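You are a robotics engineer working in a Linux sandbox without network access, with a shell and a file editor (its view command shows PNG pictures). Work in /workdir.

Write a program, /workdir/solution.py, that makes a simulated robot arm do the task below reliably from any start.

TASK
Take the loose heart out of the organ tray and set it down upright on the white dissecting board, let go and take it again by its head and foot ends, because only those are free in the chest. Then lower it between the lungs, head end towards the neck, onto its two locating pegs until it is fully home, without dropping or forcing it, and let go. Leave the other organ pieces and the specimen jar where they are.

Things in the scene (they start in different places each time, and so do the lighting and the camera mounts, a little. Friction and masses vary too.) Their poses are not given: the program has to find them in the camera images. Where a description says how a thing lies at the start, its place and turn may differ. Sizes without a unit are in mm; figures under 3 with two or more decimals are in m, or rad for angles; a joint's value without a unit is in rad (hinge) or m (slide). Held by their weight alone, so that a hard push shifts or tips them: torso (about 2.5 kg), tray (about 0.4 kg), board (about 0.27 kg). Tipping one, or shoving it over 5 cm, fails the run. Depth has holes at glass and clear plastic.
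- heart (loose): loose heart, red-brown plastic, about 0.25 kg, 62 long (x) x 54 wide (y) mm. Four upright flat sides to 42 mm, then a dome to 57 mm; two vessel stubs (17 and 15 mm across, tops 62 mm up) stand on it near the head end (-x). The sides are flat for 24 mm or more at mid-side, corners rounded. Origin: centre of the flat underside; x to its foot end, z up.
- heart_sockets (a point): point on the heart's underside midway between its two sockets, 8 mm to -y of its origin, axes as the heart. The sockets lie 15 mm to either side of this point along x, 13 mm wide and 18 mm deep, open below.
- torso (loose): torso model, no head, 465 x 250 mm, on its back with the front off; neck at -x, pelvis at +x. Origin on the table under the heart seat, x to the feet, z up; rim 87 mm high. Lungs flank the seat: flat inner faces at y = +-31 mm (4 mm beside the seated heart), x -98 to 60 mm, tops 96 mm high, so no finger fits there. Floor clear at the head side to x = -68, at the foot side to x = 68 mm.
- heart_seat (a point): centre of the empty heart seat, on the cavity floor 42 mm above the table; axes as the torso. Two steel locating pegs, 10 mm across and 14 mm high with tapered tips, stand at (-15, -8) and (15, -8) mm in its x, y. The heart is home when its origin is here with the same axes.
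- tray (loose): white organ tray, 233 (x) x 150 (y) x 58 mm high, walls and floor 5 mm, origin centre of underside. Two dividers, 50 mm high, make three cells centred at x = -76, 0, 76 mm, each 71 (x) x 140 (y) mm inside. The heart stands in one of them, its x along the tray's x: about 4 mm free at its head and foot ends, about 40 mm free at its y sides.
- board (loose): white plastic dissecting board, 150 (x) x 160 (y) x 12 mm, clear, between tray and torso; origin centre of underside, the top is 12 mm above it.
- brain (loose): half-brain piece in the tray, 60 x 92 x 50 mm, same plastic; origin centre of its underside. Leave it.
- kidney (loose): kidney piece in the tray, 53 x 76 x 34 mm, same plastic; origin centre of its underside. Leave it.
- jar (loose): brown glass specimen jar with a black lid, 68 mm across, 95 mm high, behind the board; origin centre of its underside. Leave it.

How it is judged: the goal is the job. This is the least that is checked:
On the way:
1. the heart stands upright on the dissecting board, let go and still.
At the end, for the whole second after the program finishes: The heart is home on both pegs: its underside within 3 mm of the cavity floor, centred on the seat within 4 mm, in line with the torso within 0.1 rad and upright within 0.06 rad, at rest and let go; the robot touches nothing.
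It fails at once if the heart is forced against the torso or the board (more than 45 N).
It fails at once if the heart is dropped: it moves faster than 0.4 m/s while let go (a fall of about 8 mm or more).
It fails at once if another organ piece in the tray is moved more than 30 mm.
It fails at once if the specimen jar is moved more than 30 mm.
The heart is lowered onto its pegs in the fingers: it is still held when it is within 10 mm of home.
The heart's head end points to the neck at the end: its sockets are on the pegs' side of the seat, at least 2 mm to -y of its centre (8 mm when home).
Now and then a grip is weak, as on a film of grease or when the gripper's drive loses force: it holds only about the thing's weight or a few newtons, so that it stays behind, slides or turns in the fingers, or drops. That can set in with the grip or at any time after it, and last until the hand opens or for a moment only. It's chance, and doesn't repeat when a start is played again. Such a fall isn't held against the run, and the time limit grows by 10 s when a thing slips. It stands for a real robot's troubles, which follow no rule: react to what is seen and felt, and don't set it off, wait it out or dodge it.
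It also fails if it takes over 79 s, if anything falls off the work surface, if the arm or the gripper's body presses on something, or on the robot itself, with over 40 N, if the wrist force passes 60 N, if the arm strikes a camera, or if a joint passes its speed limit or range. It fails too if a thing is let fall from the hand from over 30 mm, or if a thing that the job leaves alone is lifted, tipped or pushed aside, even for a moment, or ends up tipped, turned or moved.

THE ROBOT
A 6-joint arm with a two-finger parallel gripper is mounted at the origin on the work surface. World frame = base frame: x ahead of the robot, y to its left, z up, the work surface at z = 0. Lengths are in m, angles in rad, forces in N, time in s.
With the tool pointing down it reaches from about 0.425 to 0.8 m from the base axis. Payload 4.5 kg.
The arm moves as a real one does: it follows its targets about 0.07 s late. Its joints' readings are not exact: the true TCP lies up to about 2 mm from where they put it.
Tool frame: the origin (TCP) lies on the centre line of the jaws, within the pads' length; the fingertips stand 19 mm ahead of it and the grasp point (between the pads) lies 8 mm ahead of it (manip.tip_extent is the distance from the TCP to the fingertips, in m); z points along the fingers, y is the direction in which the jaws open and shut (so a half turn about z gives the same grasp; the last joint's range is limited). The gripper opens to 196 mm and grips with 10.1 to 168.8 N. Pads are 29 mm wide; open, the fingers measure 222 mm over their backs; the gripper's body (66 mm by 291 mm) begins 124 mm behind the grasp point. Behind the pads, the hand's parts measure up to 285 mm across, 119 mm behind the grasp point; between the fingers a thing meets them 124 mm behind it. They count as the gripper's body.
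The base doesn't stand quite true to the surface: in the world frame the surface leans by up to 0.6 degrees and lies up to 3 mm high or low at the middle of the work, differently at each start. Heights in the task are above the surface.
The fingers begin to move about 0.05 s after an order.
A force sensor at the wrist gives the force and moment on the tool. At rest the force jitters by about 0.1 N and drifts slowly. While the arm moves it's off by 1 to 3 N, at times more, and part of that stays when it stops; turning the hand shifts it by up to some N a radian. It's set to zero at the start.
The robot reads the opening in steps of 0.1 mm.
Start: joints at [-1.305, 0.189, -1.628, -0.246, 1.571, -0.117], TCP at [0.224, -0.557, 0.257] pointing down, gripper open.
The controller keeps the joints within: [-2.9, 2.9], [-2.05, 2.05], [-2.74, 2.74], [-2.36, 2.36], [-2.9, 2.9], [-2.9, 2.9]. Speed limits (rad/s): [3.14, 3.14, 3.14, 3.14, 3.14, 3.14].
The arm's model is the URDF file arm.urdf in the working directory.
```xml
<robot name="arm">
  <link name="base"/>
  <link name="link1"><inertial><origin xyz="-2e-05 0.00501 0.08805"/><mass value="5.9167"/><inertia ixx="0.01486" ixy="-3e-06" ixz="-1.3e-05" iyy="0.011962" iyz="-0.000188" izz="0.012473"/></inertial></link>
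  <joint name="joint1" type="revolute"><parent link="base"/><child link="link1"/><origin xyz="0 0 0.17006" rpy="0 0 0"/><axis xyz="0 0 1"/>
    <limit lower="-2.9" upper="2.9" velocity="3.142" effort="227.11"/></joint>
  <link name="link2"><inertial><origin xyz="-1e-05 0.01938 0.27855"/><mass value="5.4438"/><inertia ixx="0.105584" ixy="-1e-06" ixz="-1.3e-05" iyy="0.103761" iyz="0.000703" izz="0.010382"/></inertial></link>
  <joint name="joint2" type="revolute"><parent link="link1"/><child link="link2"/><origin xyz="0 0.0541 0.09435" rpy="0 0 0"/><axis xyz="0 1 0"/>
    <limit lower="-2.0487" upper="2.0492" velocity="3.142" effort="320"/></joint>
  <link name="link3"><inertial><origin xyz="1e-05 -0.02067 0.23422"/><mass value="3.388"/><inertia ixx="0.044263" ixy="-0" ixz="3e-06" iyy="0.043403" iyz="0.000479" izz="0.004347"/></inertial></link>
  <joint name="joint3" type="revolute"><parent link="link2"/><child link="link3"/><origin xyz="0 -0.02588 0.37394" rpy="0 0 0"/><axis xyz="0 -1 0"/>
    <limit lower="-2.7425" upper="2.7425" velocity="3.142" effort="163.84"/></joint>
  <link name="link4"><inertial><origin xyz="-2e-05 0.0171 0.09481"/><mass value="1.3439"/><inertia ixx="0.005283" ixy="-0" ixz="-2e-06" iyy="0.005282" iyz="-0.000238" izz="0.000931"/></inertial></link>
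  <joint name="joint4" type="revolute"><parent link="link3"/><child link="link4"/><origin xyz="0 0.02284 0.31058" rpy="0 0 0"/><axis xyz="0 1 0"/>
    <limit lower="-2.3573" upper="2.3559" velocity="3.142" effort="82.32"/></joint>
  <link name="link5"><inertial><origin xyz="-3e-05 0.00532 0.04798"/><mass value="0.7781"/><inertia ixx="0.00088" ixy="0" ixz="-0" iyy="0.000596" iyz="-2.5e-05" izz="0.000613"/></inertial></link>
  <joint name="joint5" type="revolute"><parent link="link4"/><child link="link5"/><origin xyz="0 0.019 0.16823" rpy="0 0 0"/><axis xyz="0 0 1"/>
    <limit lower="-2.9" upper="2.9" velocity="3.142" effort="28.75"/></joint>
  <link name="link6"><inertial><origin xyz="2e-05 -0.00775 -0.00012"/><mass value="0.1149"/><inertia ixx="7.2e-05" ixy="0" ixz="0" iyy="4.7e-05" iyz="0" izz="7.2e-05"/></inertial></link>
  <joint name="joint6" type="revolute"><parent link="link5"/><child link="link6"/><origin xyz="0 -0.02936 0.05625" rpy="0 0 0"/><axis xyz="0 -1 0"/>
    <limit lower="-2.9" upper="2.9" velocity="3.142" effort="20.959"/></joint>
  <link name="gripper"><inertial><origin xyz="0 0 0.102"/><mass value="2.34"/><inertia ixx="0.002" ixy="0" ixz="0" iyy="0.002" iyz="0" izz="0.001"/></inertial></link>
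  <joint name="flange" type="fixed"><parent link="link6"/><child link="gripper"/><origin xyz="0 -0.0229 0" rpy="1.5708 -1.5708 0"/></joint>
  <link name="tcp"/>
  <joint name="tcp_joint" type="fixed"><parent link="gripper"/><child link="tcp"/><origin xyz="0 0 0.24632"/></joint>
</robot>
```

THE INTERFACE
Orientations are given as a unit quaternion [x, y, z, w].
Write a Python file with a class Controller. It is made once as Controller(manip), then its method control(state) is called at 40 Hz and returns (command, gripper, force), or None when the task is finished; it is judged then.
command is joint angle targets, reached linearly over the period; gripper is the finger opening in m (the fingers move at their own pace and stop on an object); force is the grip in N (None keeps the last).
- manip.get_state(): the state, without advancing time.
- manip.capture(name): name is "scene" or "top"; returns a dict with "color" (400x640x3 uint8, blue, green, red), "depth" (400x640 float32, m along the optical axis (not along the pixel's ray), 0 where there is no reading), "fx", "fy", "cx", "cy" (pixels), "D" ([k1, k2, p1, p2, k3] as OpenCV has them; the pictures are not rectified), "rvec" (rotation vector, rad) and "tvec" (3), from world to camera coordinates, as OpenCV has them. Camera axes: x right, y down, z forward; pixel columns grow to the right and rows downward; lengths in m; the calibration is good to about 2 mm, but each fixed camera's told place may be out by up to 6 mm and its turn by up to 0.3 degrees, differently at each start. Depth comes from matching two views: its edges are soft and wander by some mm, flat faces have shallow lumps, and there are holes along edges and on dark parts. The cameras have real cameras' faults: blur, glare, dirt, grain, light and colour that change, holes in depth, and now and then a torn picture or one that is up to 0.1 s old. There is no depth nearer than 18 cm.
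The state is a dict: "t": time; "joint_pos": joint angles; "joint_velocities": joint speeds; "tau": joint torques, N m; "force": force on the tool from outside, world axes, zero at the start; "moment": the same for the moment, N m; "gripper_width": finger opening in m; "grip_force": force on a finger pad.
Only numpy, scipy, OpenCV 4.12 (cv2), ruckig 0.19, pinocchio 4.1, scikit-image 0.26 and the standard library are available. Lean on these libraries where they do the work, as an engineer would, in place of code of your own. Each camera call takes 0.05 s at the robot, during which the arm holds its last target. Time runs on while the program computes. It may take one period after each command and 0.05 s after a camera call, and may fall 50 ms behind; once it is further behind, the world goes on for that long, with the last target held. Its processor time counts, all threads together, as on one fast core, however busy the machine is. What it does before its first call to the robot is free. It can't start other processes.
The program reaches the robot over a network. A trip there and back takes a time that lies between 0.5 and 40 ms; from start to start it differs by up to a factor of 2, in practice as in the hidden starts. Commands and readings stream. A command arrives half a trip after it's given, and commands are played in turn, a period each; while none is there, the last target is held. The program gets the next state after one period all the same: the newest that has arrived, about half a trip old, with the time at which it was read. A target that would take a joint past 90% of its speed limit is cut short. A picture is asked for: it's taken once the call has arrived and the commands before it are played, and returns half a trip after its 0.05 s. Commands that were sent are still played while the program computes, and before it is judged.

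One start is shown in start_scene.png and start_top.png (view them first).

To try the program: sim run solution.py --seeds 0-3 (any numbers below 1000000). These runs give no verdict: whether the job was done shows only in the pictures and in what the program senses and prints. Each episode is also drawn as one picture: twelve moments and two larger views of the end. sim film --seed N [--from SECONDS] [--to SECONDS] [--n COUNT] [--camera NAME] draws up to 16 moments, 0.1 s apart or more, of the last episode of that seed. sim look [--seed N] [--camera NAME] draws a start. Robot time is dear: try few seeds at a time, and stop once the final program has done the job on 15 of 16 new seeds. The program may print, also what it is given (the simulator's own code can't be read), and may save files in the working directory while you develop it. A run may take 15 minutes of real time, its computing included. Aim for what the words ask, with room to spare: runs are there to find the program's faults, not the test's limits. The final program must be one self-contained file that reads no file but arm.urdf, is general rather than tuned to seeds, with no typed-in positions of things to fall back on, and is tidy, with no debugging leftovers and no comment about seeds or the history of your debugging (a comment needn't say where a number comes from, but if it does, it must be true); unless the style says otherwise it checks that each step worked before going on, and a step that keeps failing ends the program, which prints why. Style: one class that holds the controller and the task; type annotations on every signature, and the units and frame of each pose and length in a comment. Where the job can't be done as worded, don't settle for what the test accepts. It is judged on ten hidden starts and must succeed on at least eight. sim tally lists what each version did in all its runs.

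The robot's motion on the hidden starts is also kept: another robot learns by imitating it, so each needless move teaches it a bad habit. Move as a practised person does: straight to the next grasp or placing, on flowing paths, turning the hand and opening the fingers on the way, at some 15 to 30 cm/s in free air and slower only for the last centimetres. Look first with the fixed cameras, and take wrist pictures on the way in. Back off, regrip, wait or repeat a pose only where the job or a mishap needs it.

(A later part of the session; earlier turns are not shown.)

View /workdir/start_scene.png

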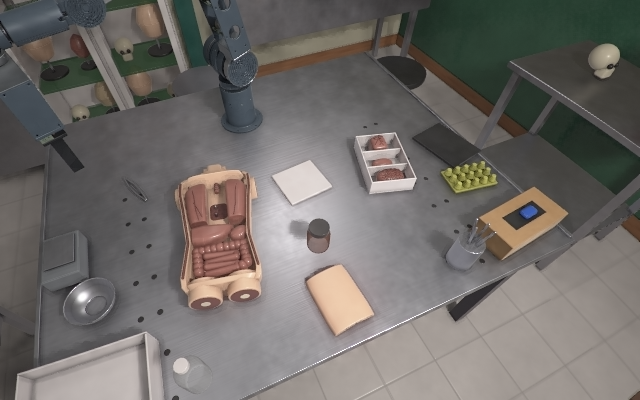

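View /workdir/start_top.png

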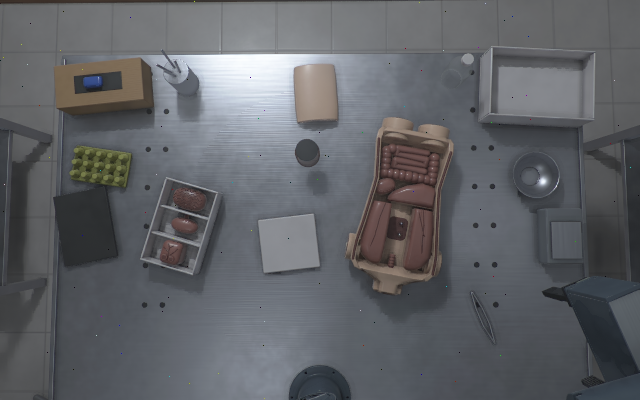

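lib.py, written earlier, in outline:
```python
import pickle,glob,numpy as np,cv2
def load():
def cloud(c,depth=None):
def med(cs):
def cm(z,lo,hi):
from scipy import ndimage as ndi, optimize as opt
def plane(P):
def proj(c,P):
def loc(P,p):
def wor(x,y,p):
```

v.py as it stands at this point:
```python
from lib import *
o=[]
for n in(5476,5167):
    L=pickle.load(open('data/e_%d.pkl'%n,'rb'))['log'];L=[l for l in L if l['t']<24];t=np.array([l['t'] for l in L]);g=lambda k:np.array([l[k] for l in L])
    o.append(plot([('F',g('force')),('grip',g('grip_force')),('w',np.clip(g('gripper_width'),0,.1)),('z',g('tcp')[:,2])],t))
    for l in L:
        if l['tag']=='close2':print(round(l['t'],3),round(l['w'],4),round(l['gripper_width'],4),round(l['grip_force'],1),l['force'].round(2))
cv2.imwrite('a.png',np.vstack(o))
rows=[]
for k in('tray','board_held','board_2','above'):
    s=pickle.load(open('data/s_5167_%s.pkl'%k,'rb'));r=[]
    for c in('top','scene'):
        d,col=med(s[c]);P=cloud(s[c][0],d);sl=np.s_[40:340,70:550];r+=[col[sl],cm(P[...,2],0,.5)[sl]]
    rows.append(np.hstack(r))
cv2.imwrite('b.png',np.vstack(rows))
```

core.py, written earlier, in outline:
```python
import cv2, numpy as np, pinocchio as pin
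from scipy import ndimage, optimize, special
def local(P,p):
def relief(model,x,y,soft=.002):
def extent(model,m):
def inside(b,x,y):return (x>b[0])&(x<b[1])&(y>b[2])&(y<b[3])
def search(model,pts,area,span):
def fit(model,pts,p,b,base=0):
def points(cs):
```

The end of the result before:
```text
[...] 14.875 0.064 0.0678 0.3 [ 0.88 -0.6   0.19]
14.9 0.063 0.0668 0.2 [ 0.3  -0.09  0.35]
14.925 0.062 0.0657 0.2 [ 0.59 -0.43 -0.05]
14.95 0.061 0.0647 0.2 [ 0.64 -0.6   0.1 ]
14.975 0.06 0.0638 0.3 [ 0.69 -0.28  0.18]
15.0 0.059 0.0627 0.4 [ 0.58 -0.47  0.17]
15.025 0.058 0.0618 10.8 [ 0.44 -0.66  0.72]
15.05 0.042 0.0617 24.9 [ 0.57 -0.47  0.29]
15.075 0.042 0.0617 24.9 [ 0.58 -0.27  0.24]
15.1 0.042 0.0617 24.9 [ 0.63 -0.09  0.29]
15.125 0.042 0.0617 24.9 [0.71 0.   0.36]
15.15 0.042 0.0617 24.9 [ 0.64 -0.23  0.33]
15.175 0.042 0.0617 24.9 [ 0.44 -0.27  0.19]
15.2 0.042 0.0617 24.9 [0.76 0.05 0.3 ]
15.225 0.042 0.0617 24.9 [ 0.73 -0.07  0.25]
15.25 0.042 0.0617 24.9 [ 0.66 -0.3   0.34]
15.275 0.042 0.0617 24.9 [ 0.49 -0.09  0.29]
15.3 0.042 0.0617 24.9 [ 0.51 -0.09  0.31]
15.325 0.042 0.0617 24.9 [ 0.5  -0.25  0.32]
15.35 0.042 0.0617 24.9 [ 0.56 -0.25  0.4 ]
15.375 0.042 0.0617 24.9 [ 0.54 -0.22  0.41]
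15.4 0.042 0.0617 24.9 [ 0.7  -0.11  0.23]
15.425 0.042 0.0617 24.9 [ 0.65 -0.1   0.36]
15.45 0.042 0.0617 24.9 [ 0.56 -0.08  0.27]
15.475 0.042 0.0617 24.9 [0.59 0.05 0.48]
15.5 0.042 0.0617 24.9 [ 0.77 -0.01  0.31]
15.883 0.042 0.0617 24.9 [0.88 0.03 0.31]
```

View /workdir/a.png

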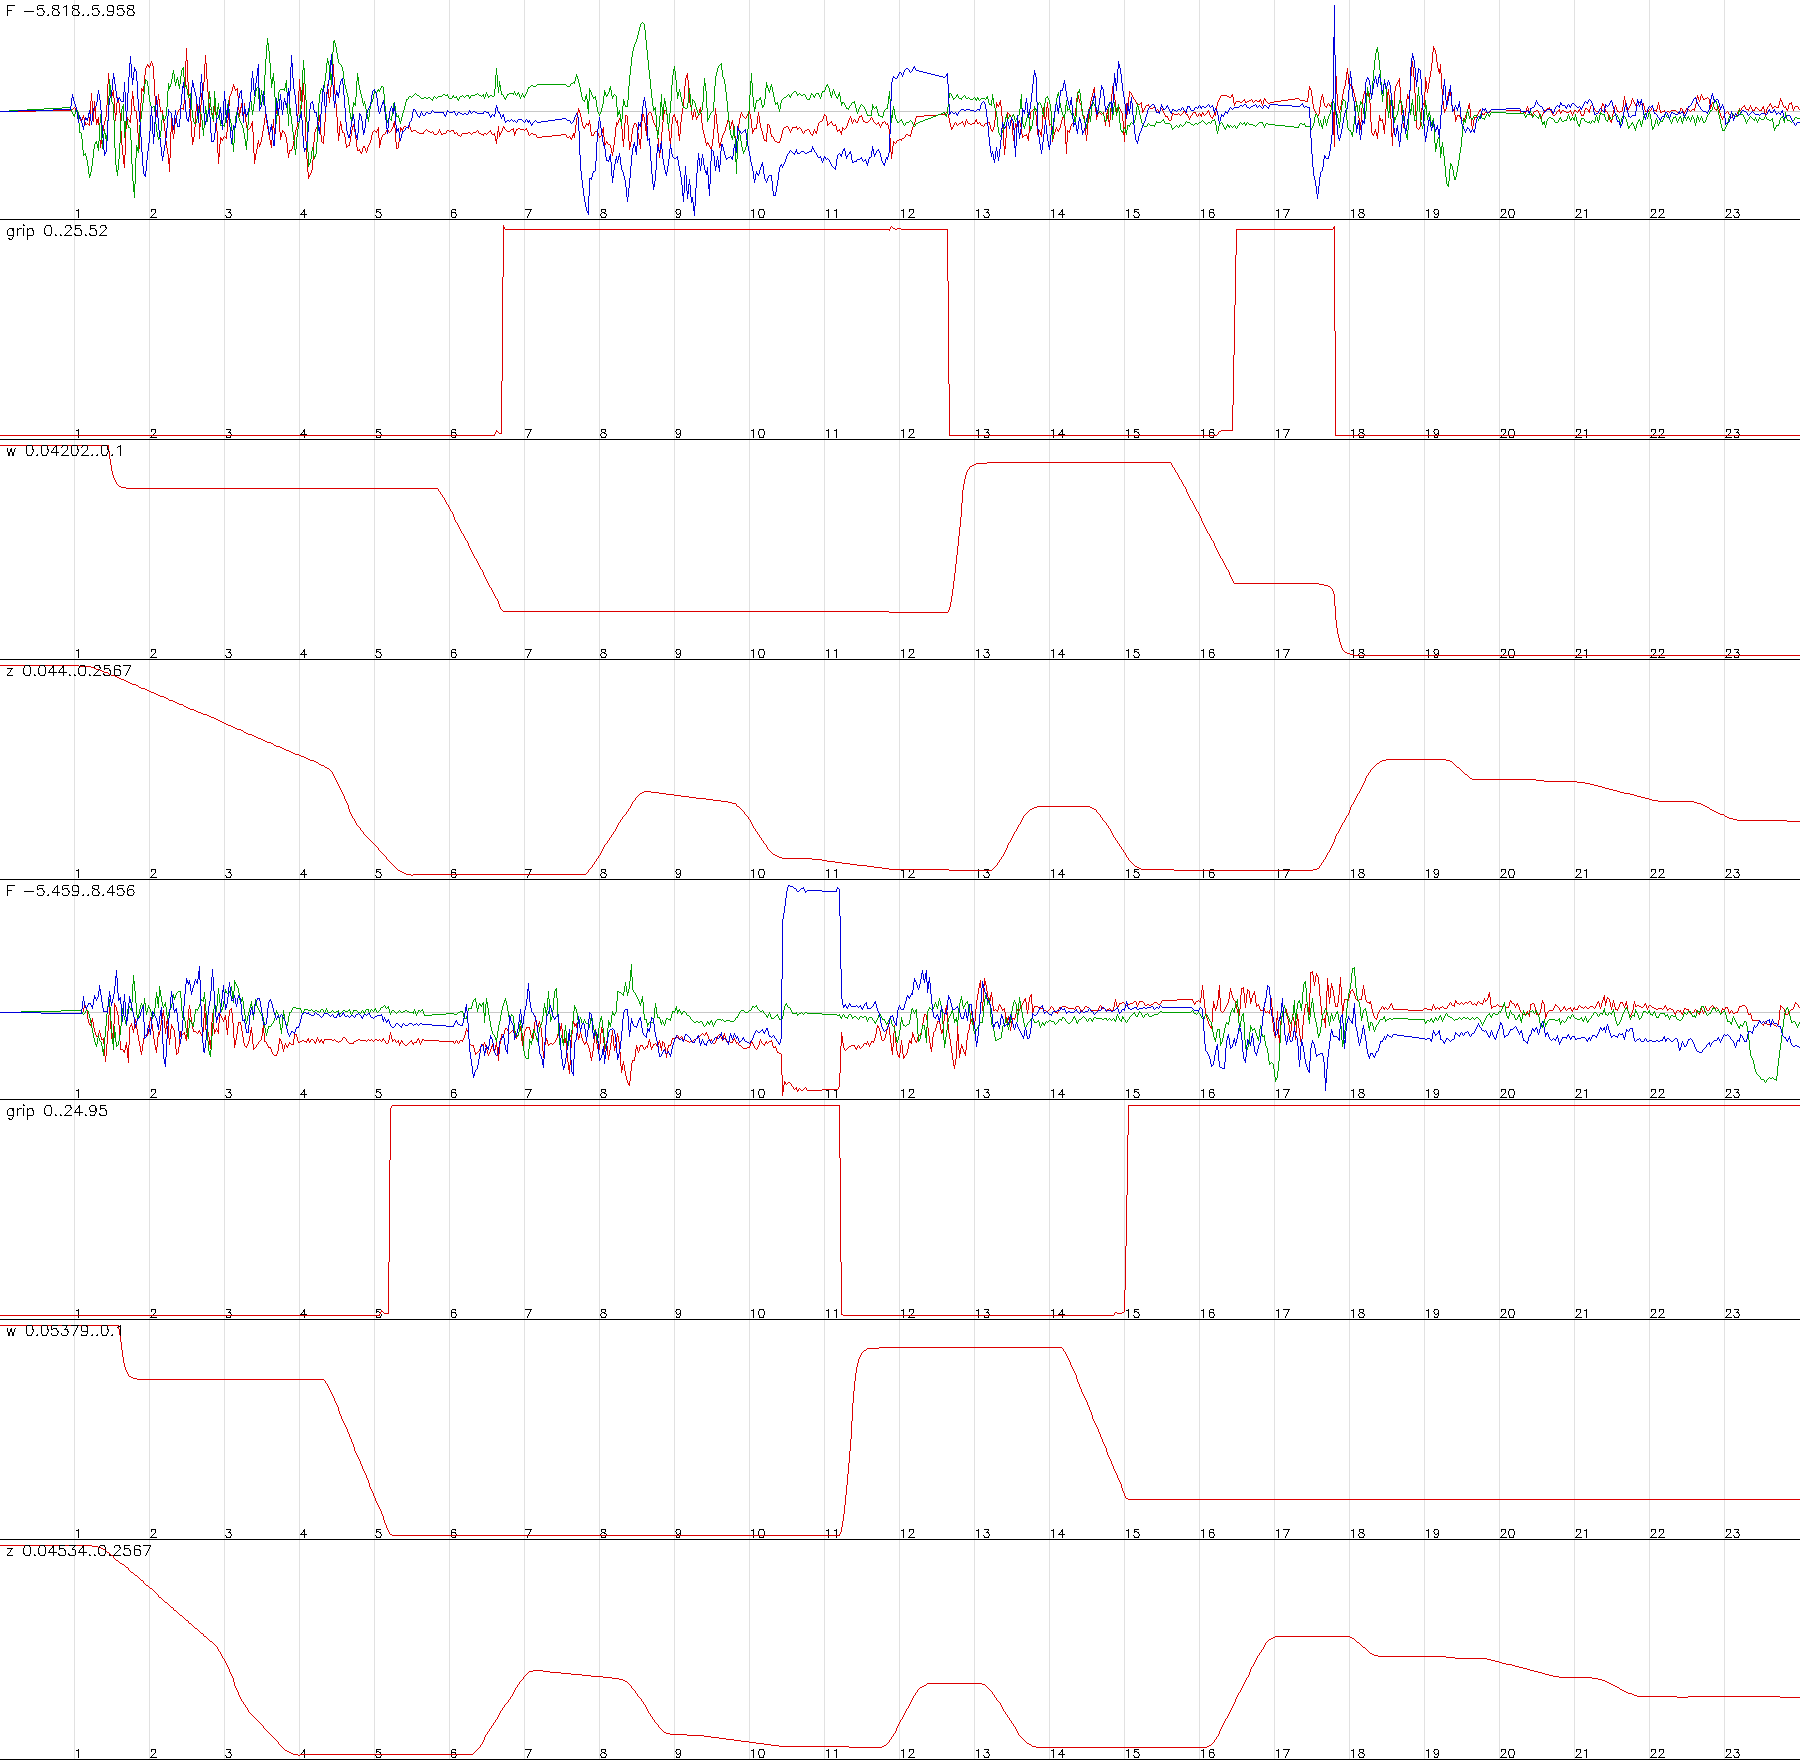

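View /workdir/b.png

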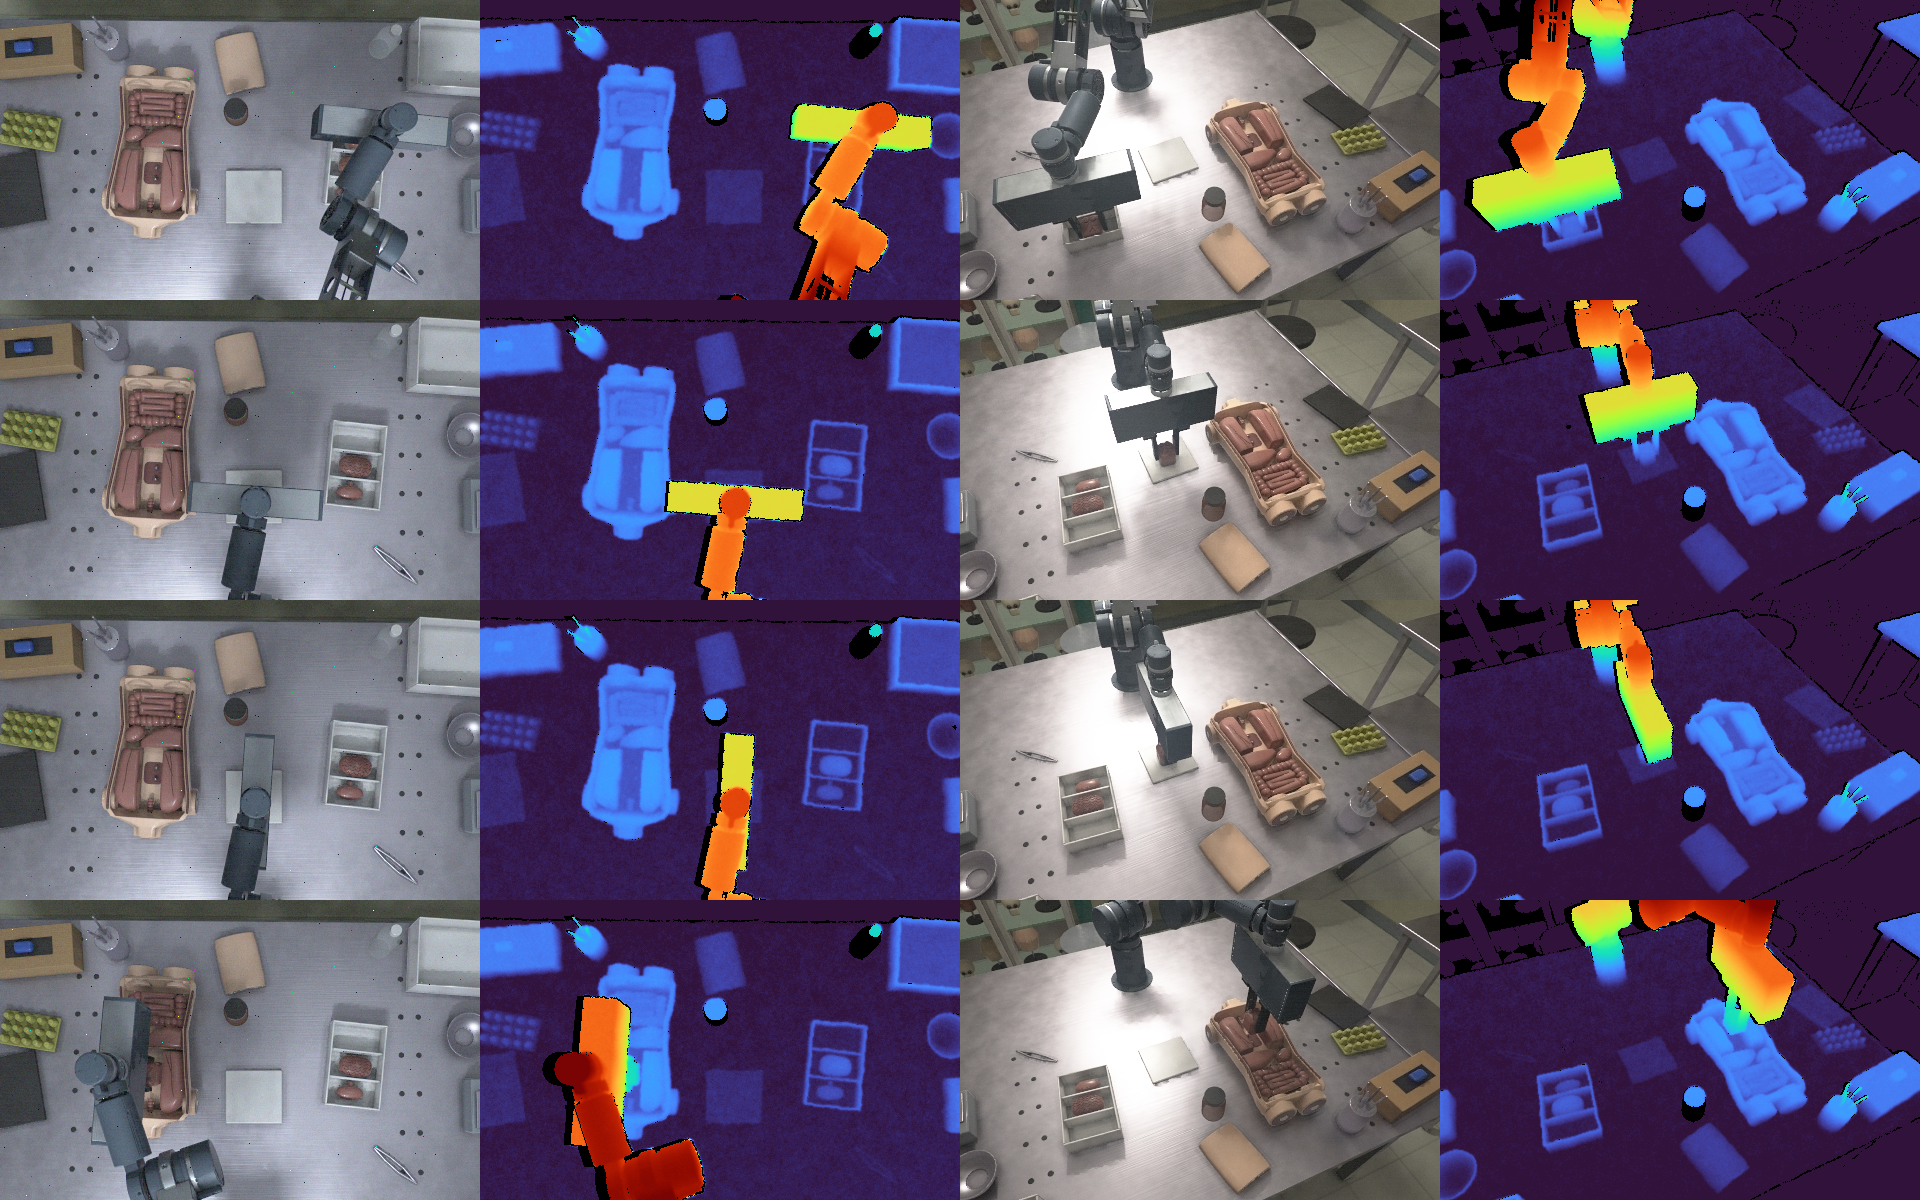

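```bash
cd /workdir; cat >> lib.py <<'E'
import pinocchio as pin
_m=pin.buildModelFromUrdf('arm.urdf');_d=_m.createData()
def FK(q):
    pin.framesForwardKinematics(_m,_d,np.array(q));M=_d.oMf[_m.getFrameId('tcp')];return M.rotation.copy(),M.translation.copy()
E
cat > v.py <<'E'
from lib import *
rows=[]
for n in(5253,4772,4868,5167,5476):
  r=[]
  for k in('start','tray','board_held','board_2','above'):
    s=pickle.load(open('data/s_%d_%s.pkl'%(n,k),'rb'));R,p=FK(s['state']['joint_pos'])
    d,col=med(s['top']);c=s['top'][0];T=(cloud(c,d)-p)@R
    m=(abs(T[...,0])<.02)&(abs(T[...,1])<.13)&(abs(T[...,1])>.06)&(abs(T[...,2]+.235)<.03)
    z=np.median(T[m,2]);print(n,k,m.sum(),round(z,4))
    if not m.any():z=-.24
    gy,gx=np.meshgrid(np.arange(-.17,.17,.001),np.arange(-.06,.06,.001))
    uv=proj(c,np.dstack([gx,gy,gx*0+z])@R.T+p).astype(np.float32)
    a=cv2.remap(col,uv[...,0],uv[...,1],cv2.INTER_CUBIC);a=np.clip(a*1.4,0,255).astype(np.uint8)
    b=cm(cv2.remap(-T[...,2].astype(np.float32)+z,uv[...,0],uv[...,1],cv2.INTER_NEAREST),-.05,.05)
    cv2.rectangle(b,(170-145,60-33),(170+145,60+33),(255,255,255))
    r.append(np.vstack([a,b]))
  rows.append(np.hstack(r))
cv2.imwrite('b.png',cv2.resize(np.vstack(rows),None,fx=1.15,fy=1.15))
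E
python v.py
```

View /workdir/b.png

```text
5253 start 933 -0.2471
5253 tray 1089 -0.2488
5253 board_held 1158 -0.249
5253 board_2 561 -0.249
5253 above 813 -0.2491
4772 start 514 -0.2507
4772 tray 1079 -0.2499
4772 board_held 1170 -0.2504
4772 board_2 623 -0.2504
4772 above 1211 -0.2509
4868 start 771 -0.2414
4868 tray 1123 -0.242
4868 board_held 1162 -0.2424
4868 board_2 583 -0.2419
4868 above 1000 -0.2417
5167 start 983 -0.2492
5167 tray 1123 -0.2494
5167 board_held 1219 -0.2486
5167 board_2 601 -0.2485
5167 above 772 -0.2472
5476 start 344 -0.2437
5476 tray 1034 -0.2452
5476 board_held 1201 -0.2453
5476 board_2 583 -0.2452
5476 above 871 -0.2455
```

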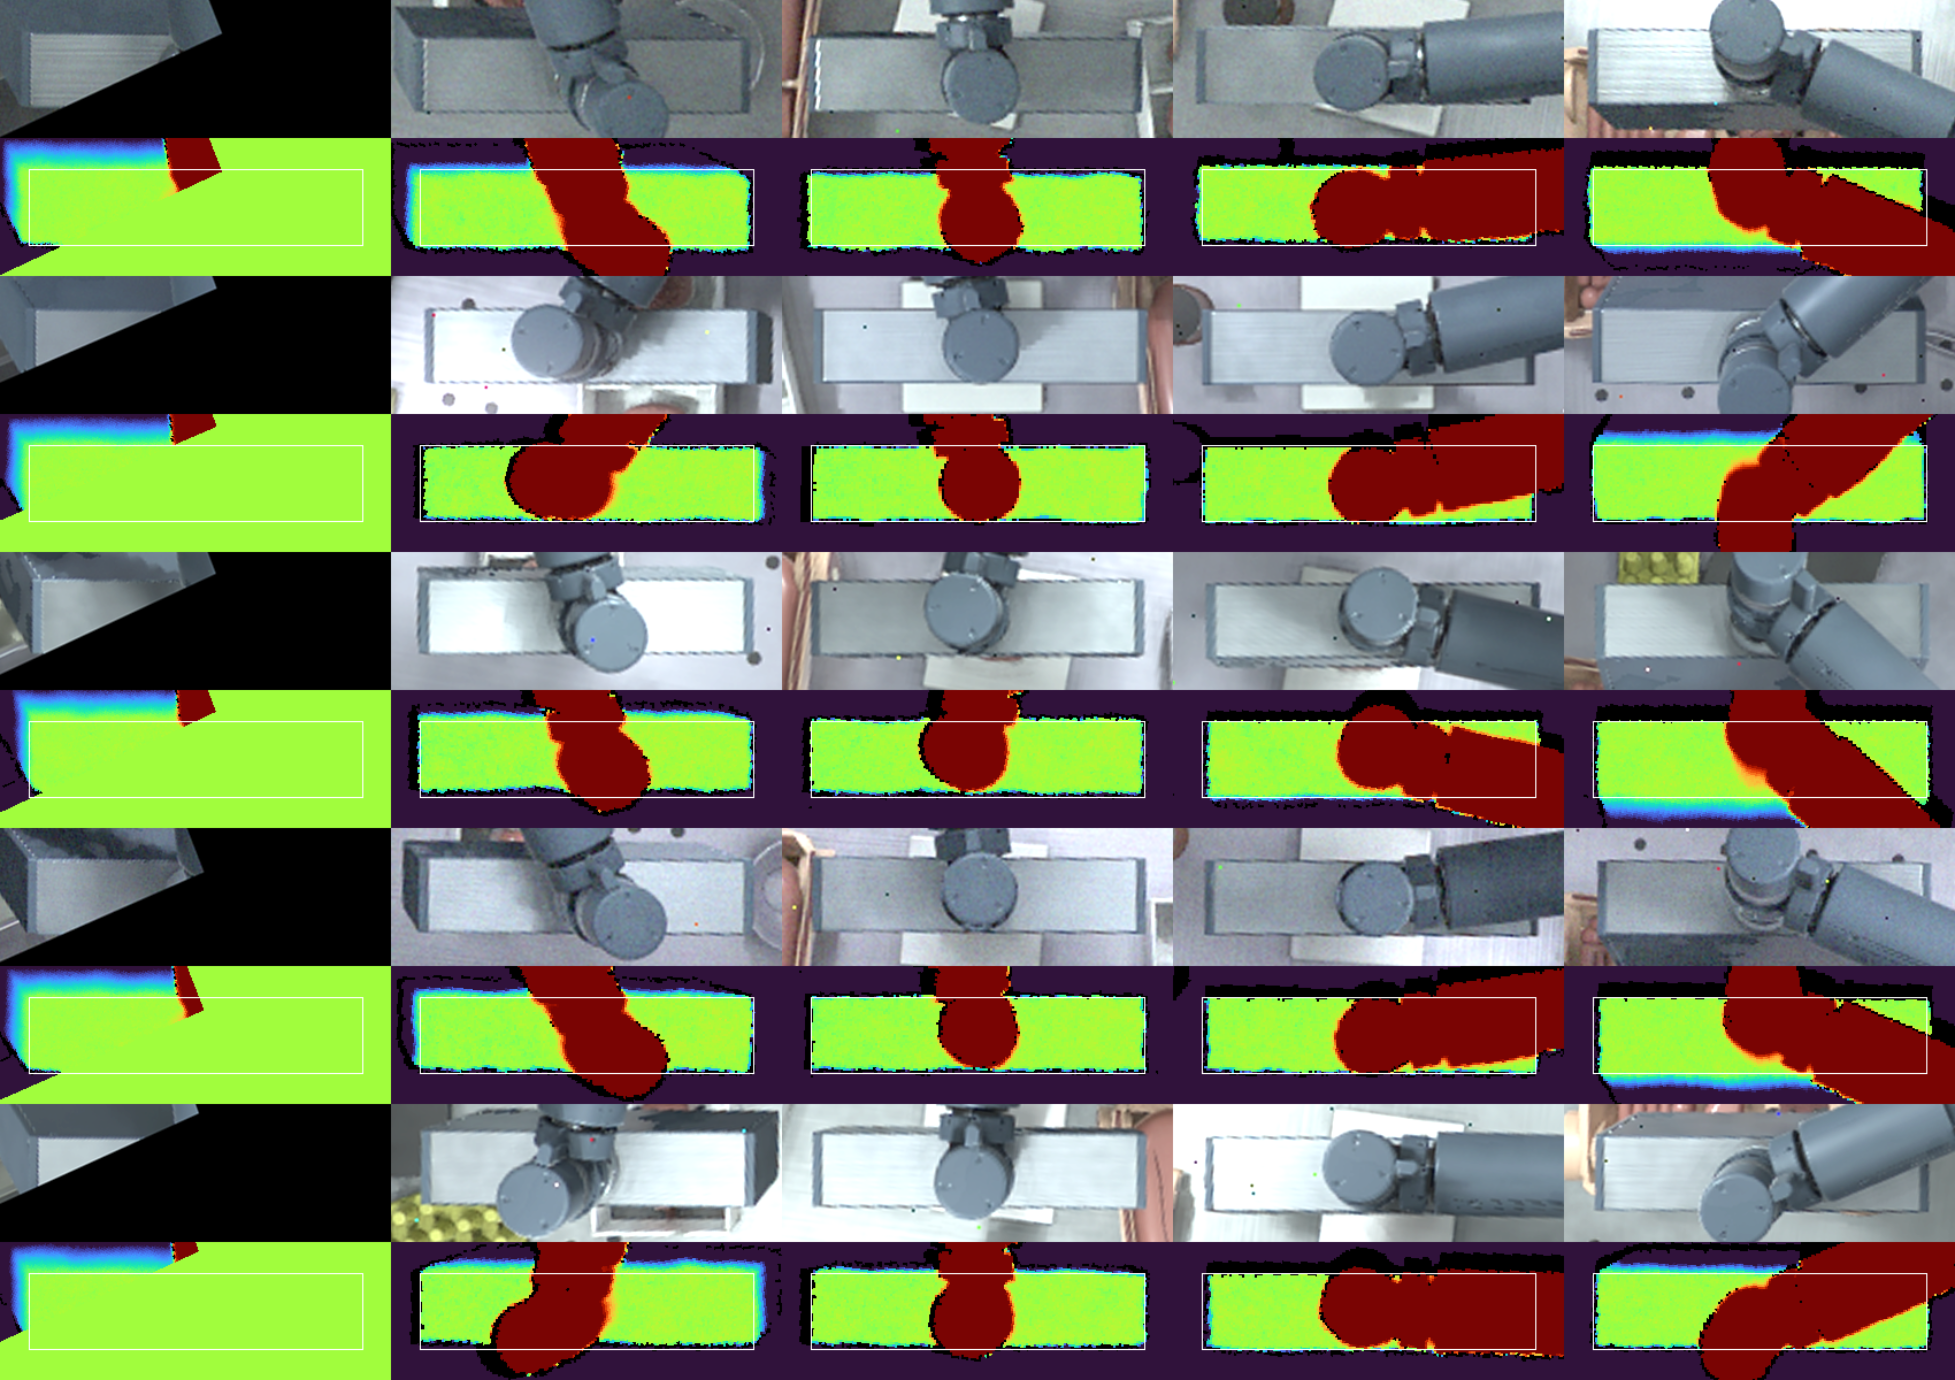

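```bash
cd /workdir; cat > v.py <<'E'
from lib import *
import core
np.set_printoptions(precision=1,suppress=True,linewidth=200)
def rect(c,img,R,p,hx,hy,z):
    gx,gy=np.meshgrid(np.arange(-hx,hx+1e-6,.0005),np.arange(-hy,hy+1e-6,.0005),indexing='ij')
    uv=proj(c,np.dstack([gx,gy,gx*0+z])@R.T+p).astype(np.float32)
    return cv2.remap(img,uv[...,0],uv[...,1],cv2.INTER_CUBIC),gx,gy
ims=[];prof=[]
for n in(5253,4772,4868,5167,5476):
  e=pickle.load(open('data/e_%d.pkl'%n,'rb'));t=e['sv']['torso']
  print(n,'truth offset',(e['truth']['seat'][:2]-t[:2])*1e3)
  px=[];py=[]
  for k in('tray','board_held','board_2','above'):
    s=pickle.load(open('data/s_%d_%s.pkl'%(n,k),'rb'));R,p=FK(s['state']['joint_pos'])
    d,col=med(s['top']);c=s['top'][0];T=(cloud(c,d)-p)@R
    m=(abs(T[...,0])<.02)&(abs(T[...,1])<.13)&(abs(T[...,1])>.06)&(abs(T[...,2]+.245)<.015)
    z=np.median(T[m,2])
    g,gx,gy=rect(c,np.log(col.mean(2).astype(np.float32)+10),R,p,.055,.165,z)
    Z,_,_=rect(c,np.nan_to_num(T[...,2]).astype(np.float32),R,p,.055,.165,z)
    ok=ndi.minimum_filter(Z>z-.02,9)
    f=lambda a,m,ax:(a*m).sum(ax)/np.maximum(m.sum(ax),40)
    dx=f(ndi.gaussian_filter1d(g,2,0,order=1),ok&(abs(gy)<.125),1);dy=f(ndi.gaussian_filter1d(g,2,1,order=1),ok&(abs(gx)<.02),0)
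    X=gx[:,0]*1e3;Y=gy[0]*1e3
    a=X[:110][dx[:110].argmax()];b=X[110:][dx[110:].argmin()];a2=Y[30:100][dy[30:100].argmax()];b2=Y[-100:-30][dy[-100:-30].argmin()]
    print('  ',k,'half',(b-a)/2,(b2-a2)/2,'robot-cam',-R@[(a+b)/2,(a2+b2)/2,(z+.24632)*1e3])
    px.append(dx);py.append(np.r_[dy[:110],dy[-111:]])
  ims.append(np.hstack([plot([('x',np.array(px).T)],X/10,900,250),plot([('y',np.array(py).T)],X/10,900,250)]))
  s=pickle.load(open('data/s_%d_start.pkl'%n,'rb'));d,col=med(s['top']);c=s['top'][0];k=e['sv']['k']
  R=cv2.Rodrigues(np.array([0,0,t[2]]))[0];p=np.r_[t[:2],k@[t[0],t[1],1]+.042]
  g,gx,gy=rect(c,np.log(col.mean(2).astype(np.float32)+10),R,p,.045,.045,0);X=gx[:,0]*1e3
  dx=ndi.gaussian_filter1d(g,2,0,order=1)[:,60:121].mean(1);dy=ndi.gaussian_filter1d(g,2,1,order=1)[55:126].mean(0)
  a=X[15:45][dx[15:45].argmin()];b=X[-45:-15][dx[-45:-15].argmax()];a2=X[25:50][dy[25:50].argmin()];b2=X[-50:-25][dy[-50:-25].argmax()]
  print('   seat',a,b,a2,b2,'side',np.sign(t[1]))
cv2.imwrite('a.png',np.vstack(ims))
E
python v.py
```

View /workdir/a.png

```text
5253 truth offset [-3.4 -1. ]
   tray half 30.75000000000003 138.2500000000001 robot-cam [-5.6 -2.4 -2.5]
   board_held half 30.75000000000003 143.7500000000001 robot-cam [-4.2  3.9 -2.7]
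   board_2 half 33.25000000000003 128.7500000000001 robot-cam [-14.   -3.6  -2.6]
   above half 24.25000000000002 136.7500000000001 robot-cam [-3.9  5.9 -2.8]
   seat -27.999999999999982 33.00000000000007 -24.49999999999998 26.000000000000064 side 1.0
4772 truth offset [2.5 4. ]
   tray half 31.00000000000003 140.2500000000001 robot-cam [ 2.   7.  -3.6]
   board_held half 30.25000000000003 136.7500000000001 robot-cam [-0.3  2.2 -4.1]
   board_2 half 29.50000000000003 136.7500000000001 robot-cam [-0.3  2.5 -4.1]
   above half 31.00000000000003 136.7500000000001 robot-cam [-0.8  0.5 -4.6]
   seat -26.999999999999982 34.00000000000007 -25.499999999999982 21.50000000000006 side -1.0
4868 truth offset [ 2.9 -0.3]
   tray half 30.50000000000003 136.7500000000001 robot-cam [ 4.3 -1.6  4.3]
   board_held half 30.50000000000003 143.0000000000001 robot-cam [ 1.7 -7.4  4. ]
   board_2 half 29.25000000000003 137.2500000000001 robot-cam [ 4.2 -0.5  4.5]
   above half 32.00000000000003 136.7500000000001 robot-cam [ 1.9 -2.4  4.6]
   seat -28.999999999999986 32.00000000000007 -20.499999999999975 26.000000000000064 side 1.0
5167 truth offset [4.3 3.6]
   tray half 30.25000000000003 137.0000000000001 robot-cam [ 1.1 -1.1 -3.1]
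   board_held half 30.00000000000003 136.5000000000001 robot-cam [ 2.1  0.9 -2.2]
   board_2 half 29.500000000000025 125.75000000000011 robot-cam [-10.2   1.6  -2.2]
   above half 30.00000000000003 137.2500000000001 robot-cam [ 3.8  1.3 -0.9]
   seat -28.499999999999982 32.50000000000007 -22.99999999999998 26.000000000000064 side 1.0
5476 truth offset [0.4 7.7]
   tray half 31.50000000000003 136.2500000000001 robot-cam [4.3 1.6 1.1]
   board_held half 30.75000000000003 136.7500000000001 robot-cam [3.4 0.9 1. ]
   board_2 half 29.75000000000003 125.25000000000011 robot-cam [-9.5  2.8  1.1]
   above half 31.00000000000003 137.2500000000001 robot-cam [ 1.7 -0.2  0.8]
   seat -27.999999999999982 33.00000000000007 -25.499999999999982 25.500000000000064 side -1.0
```

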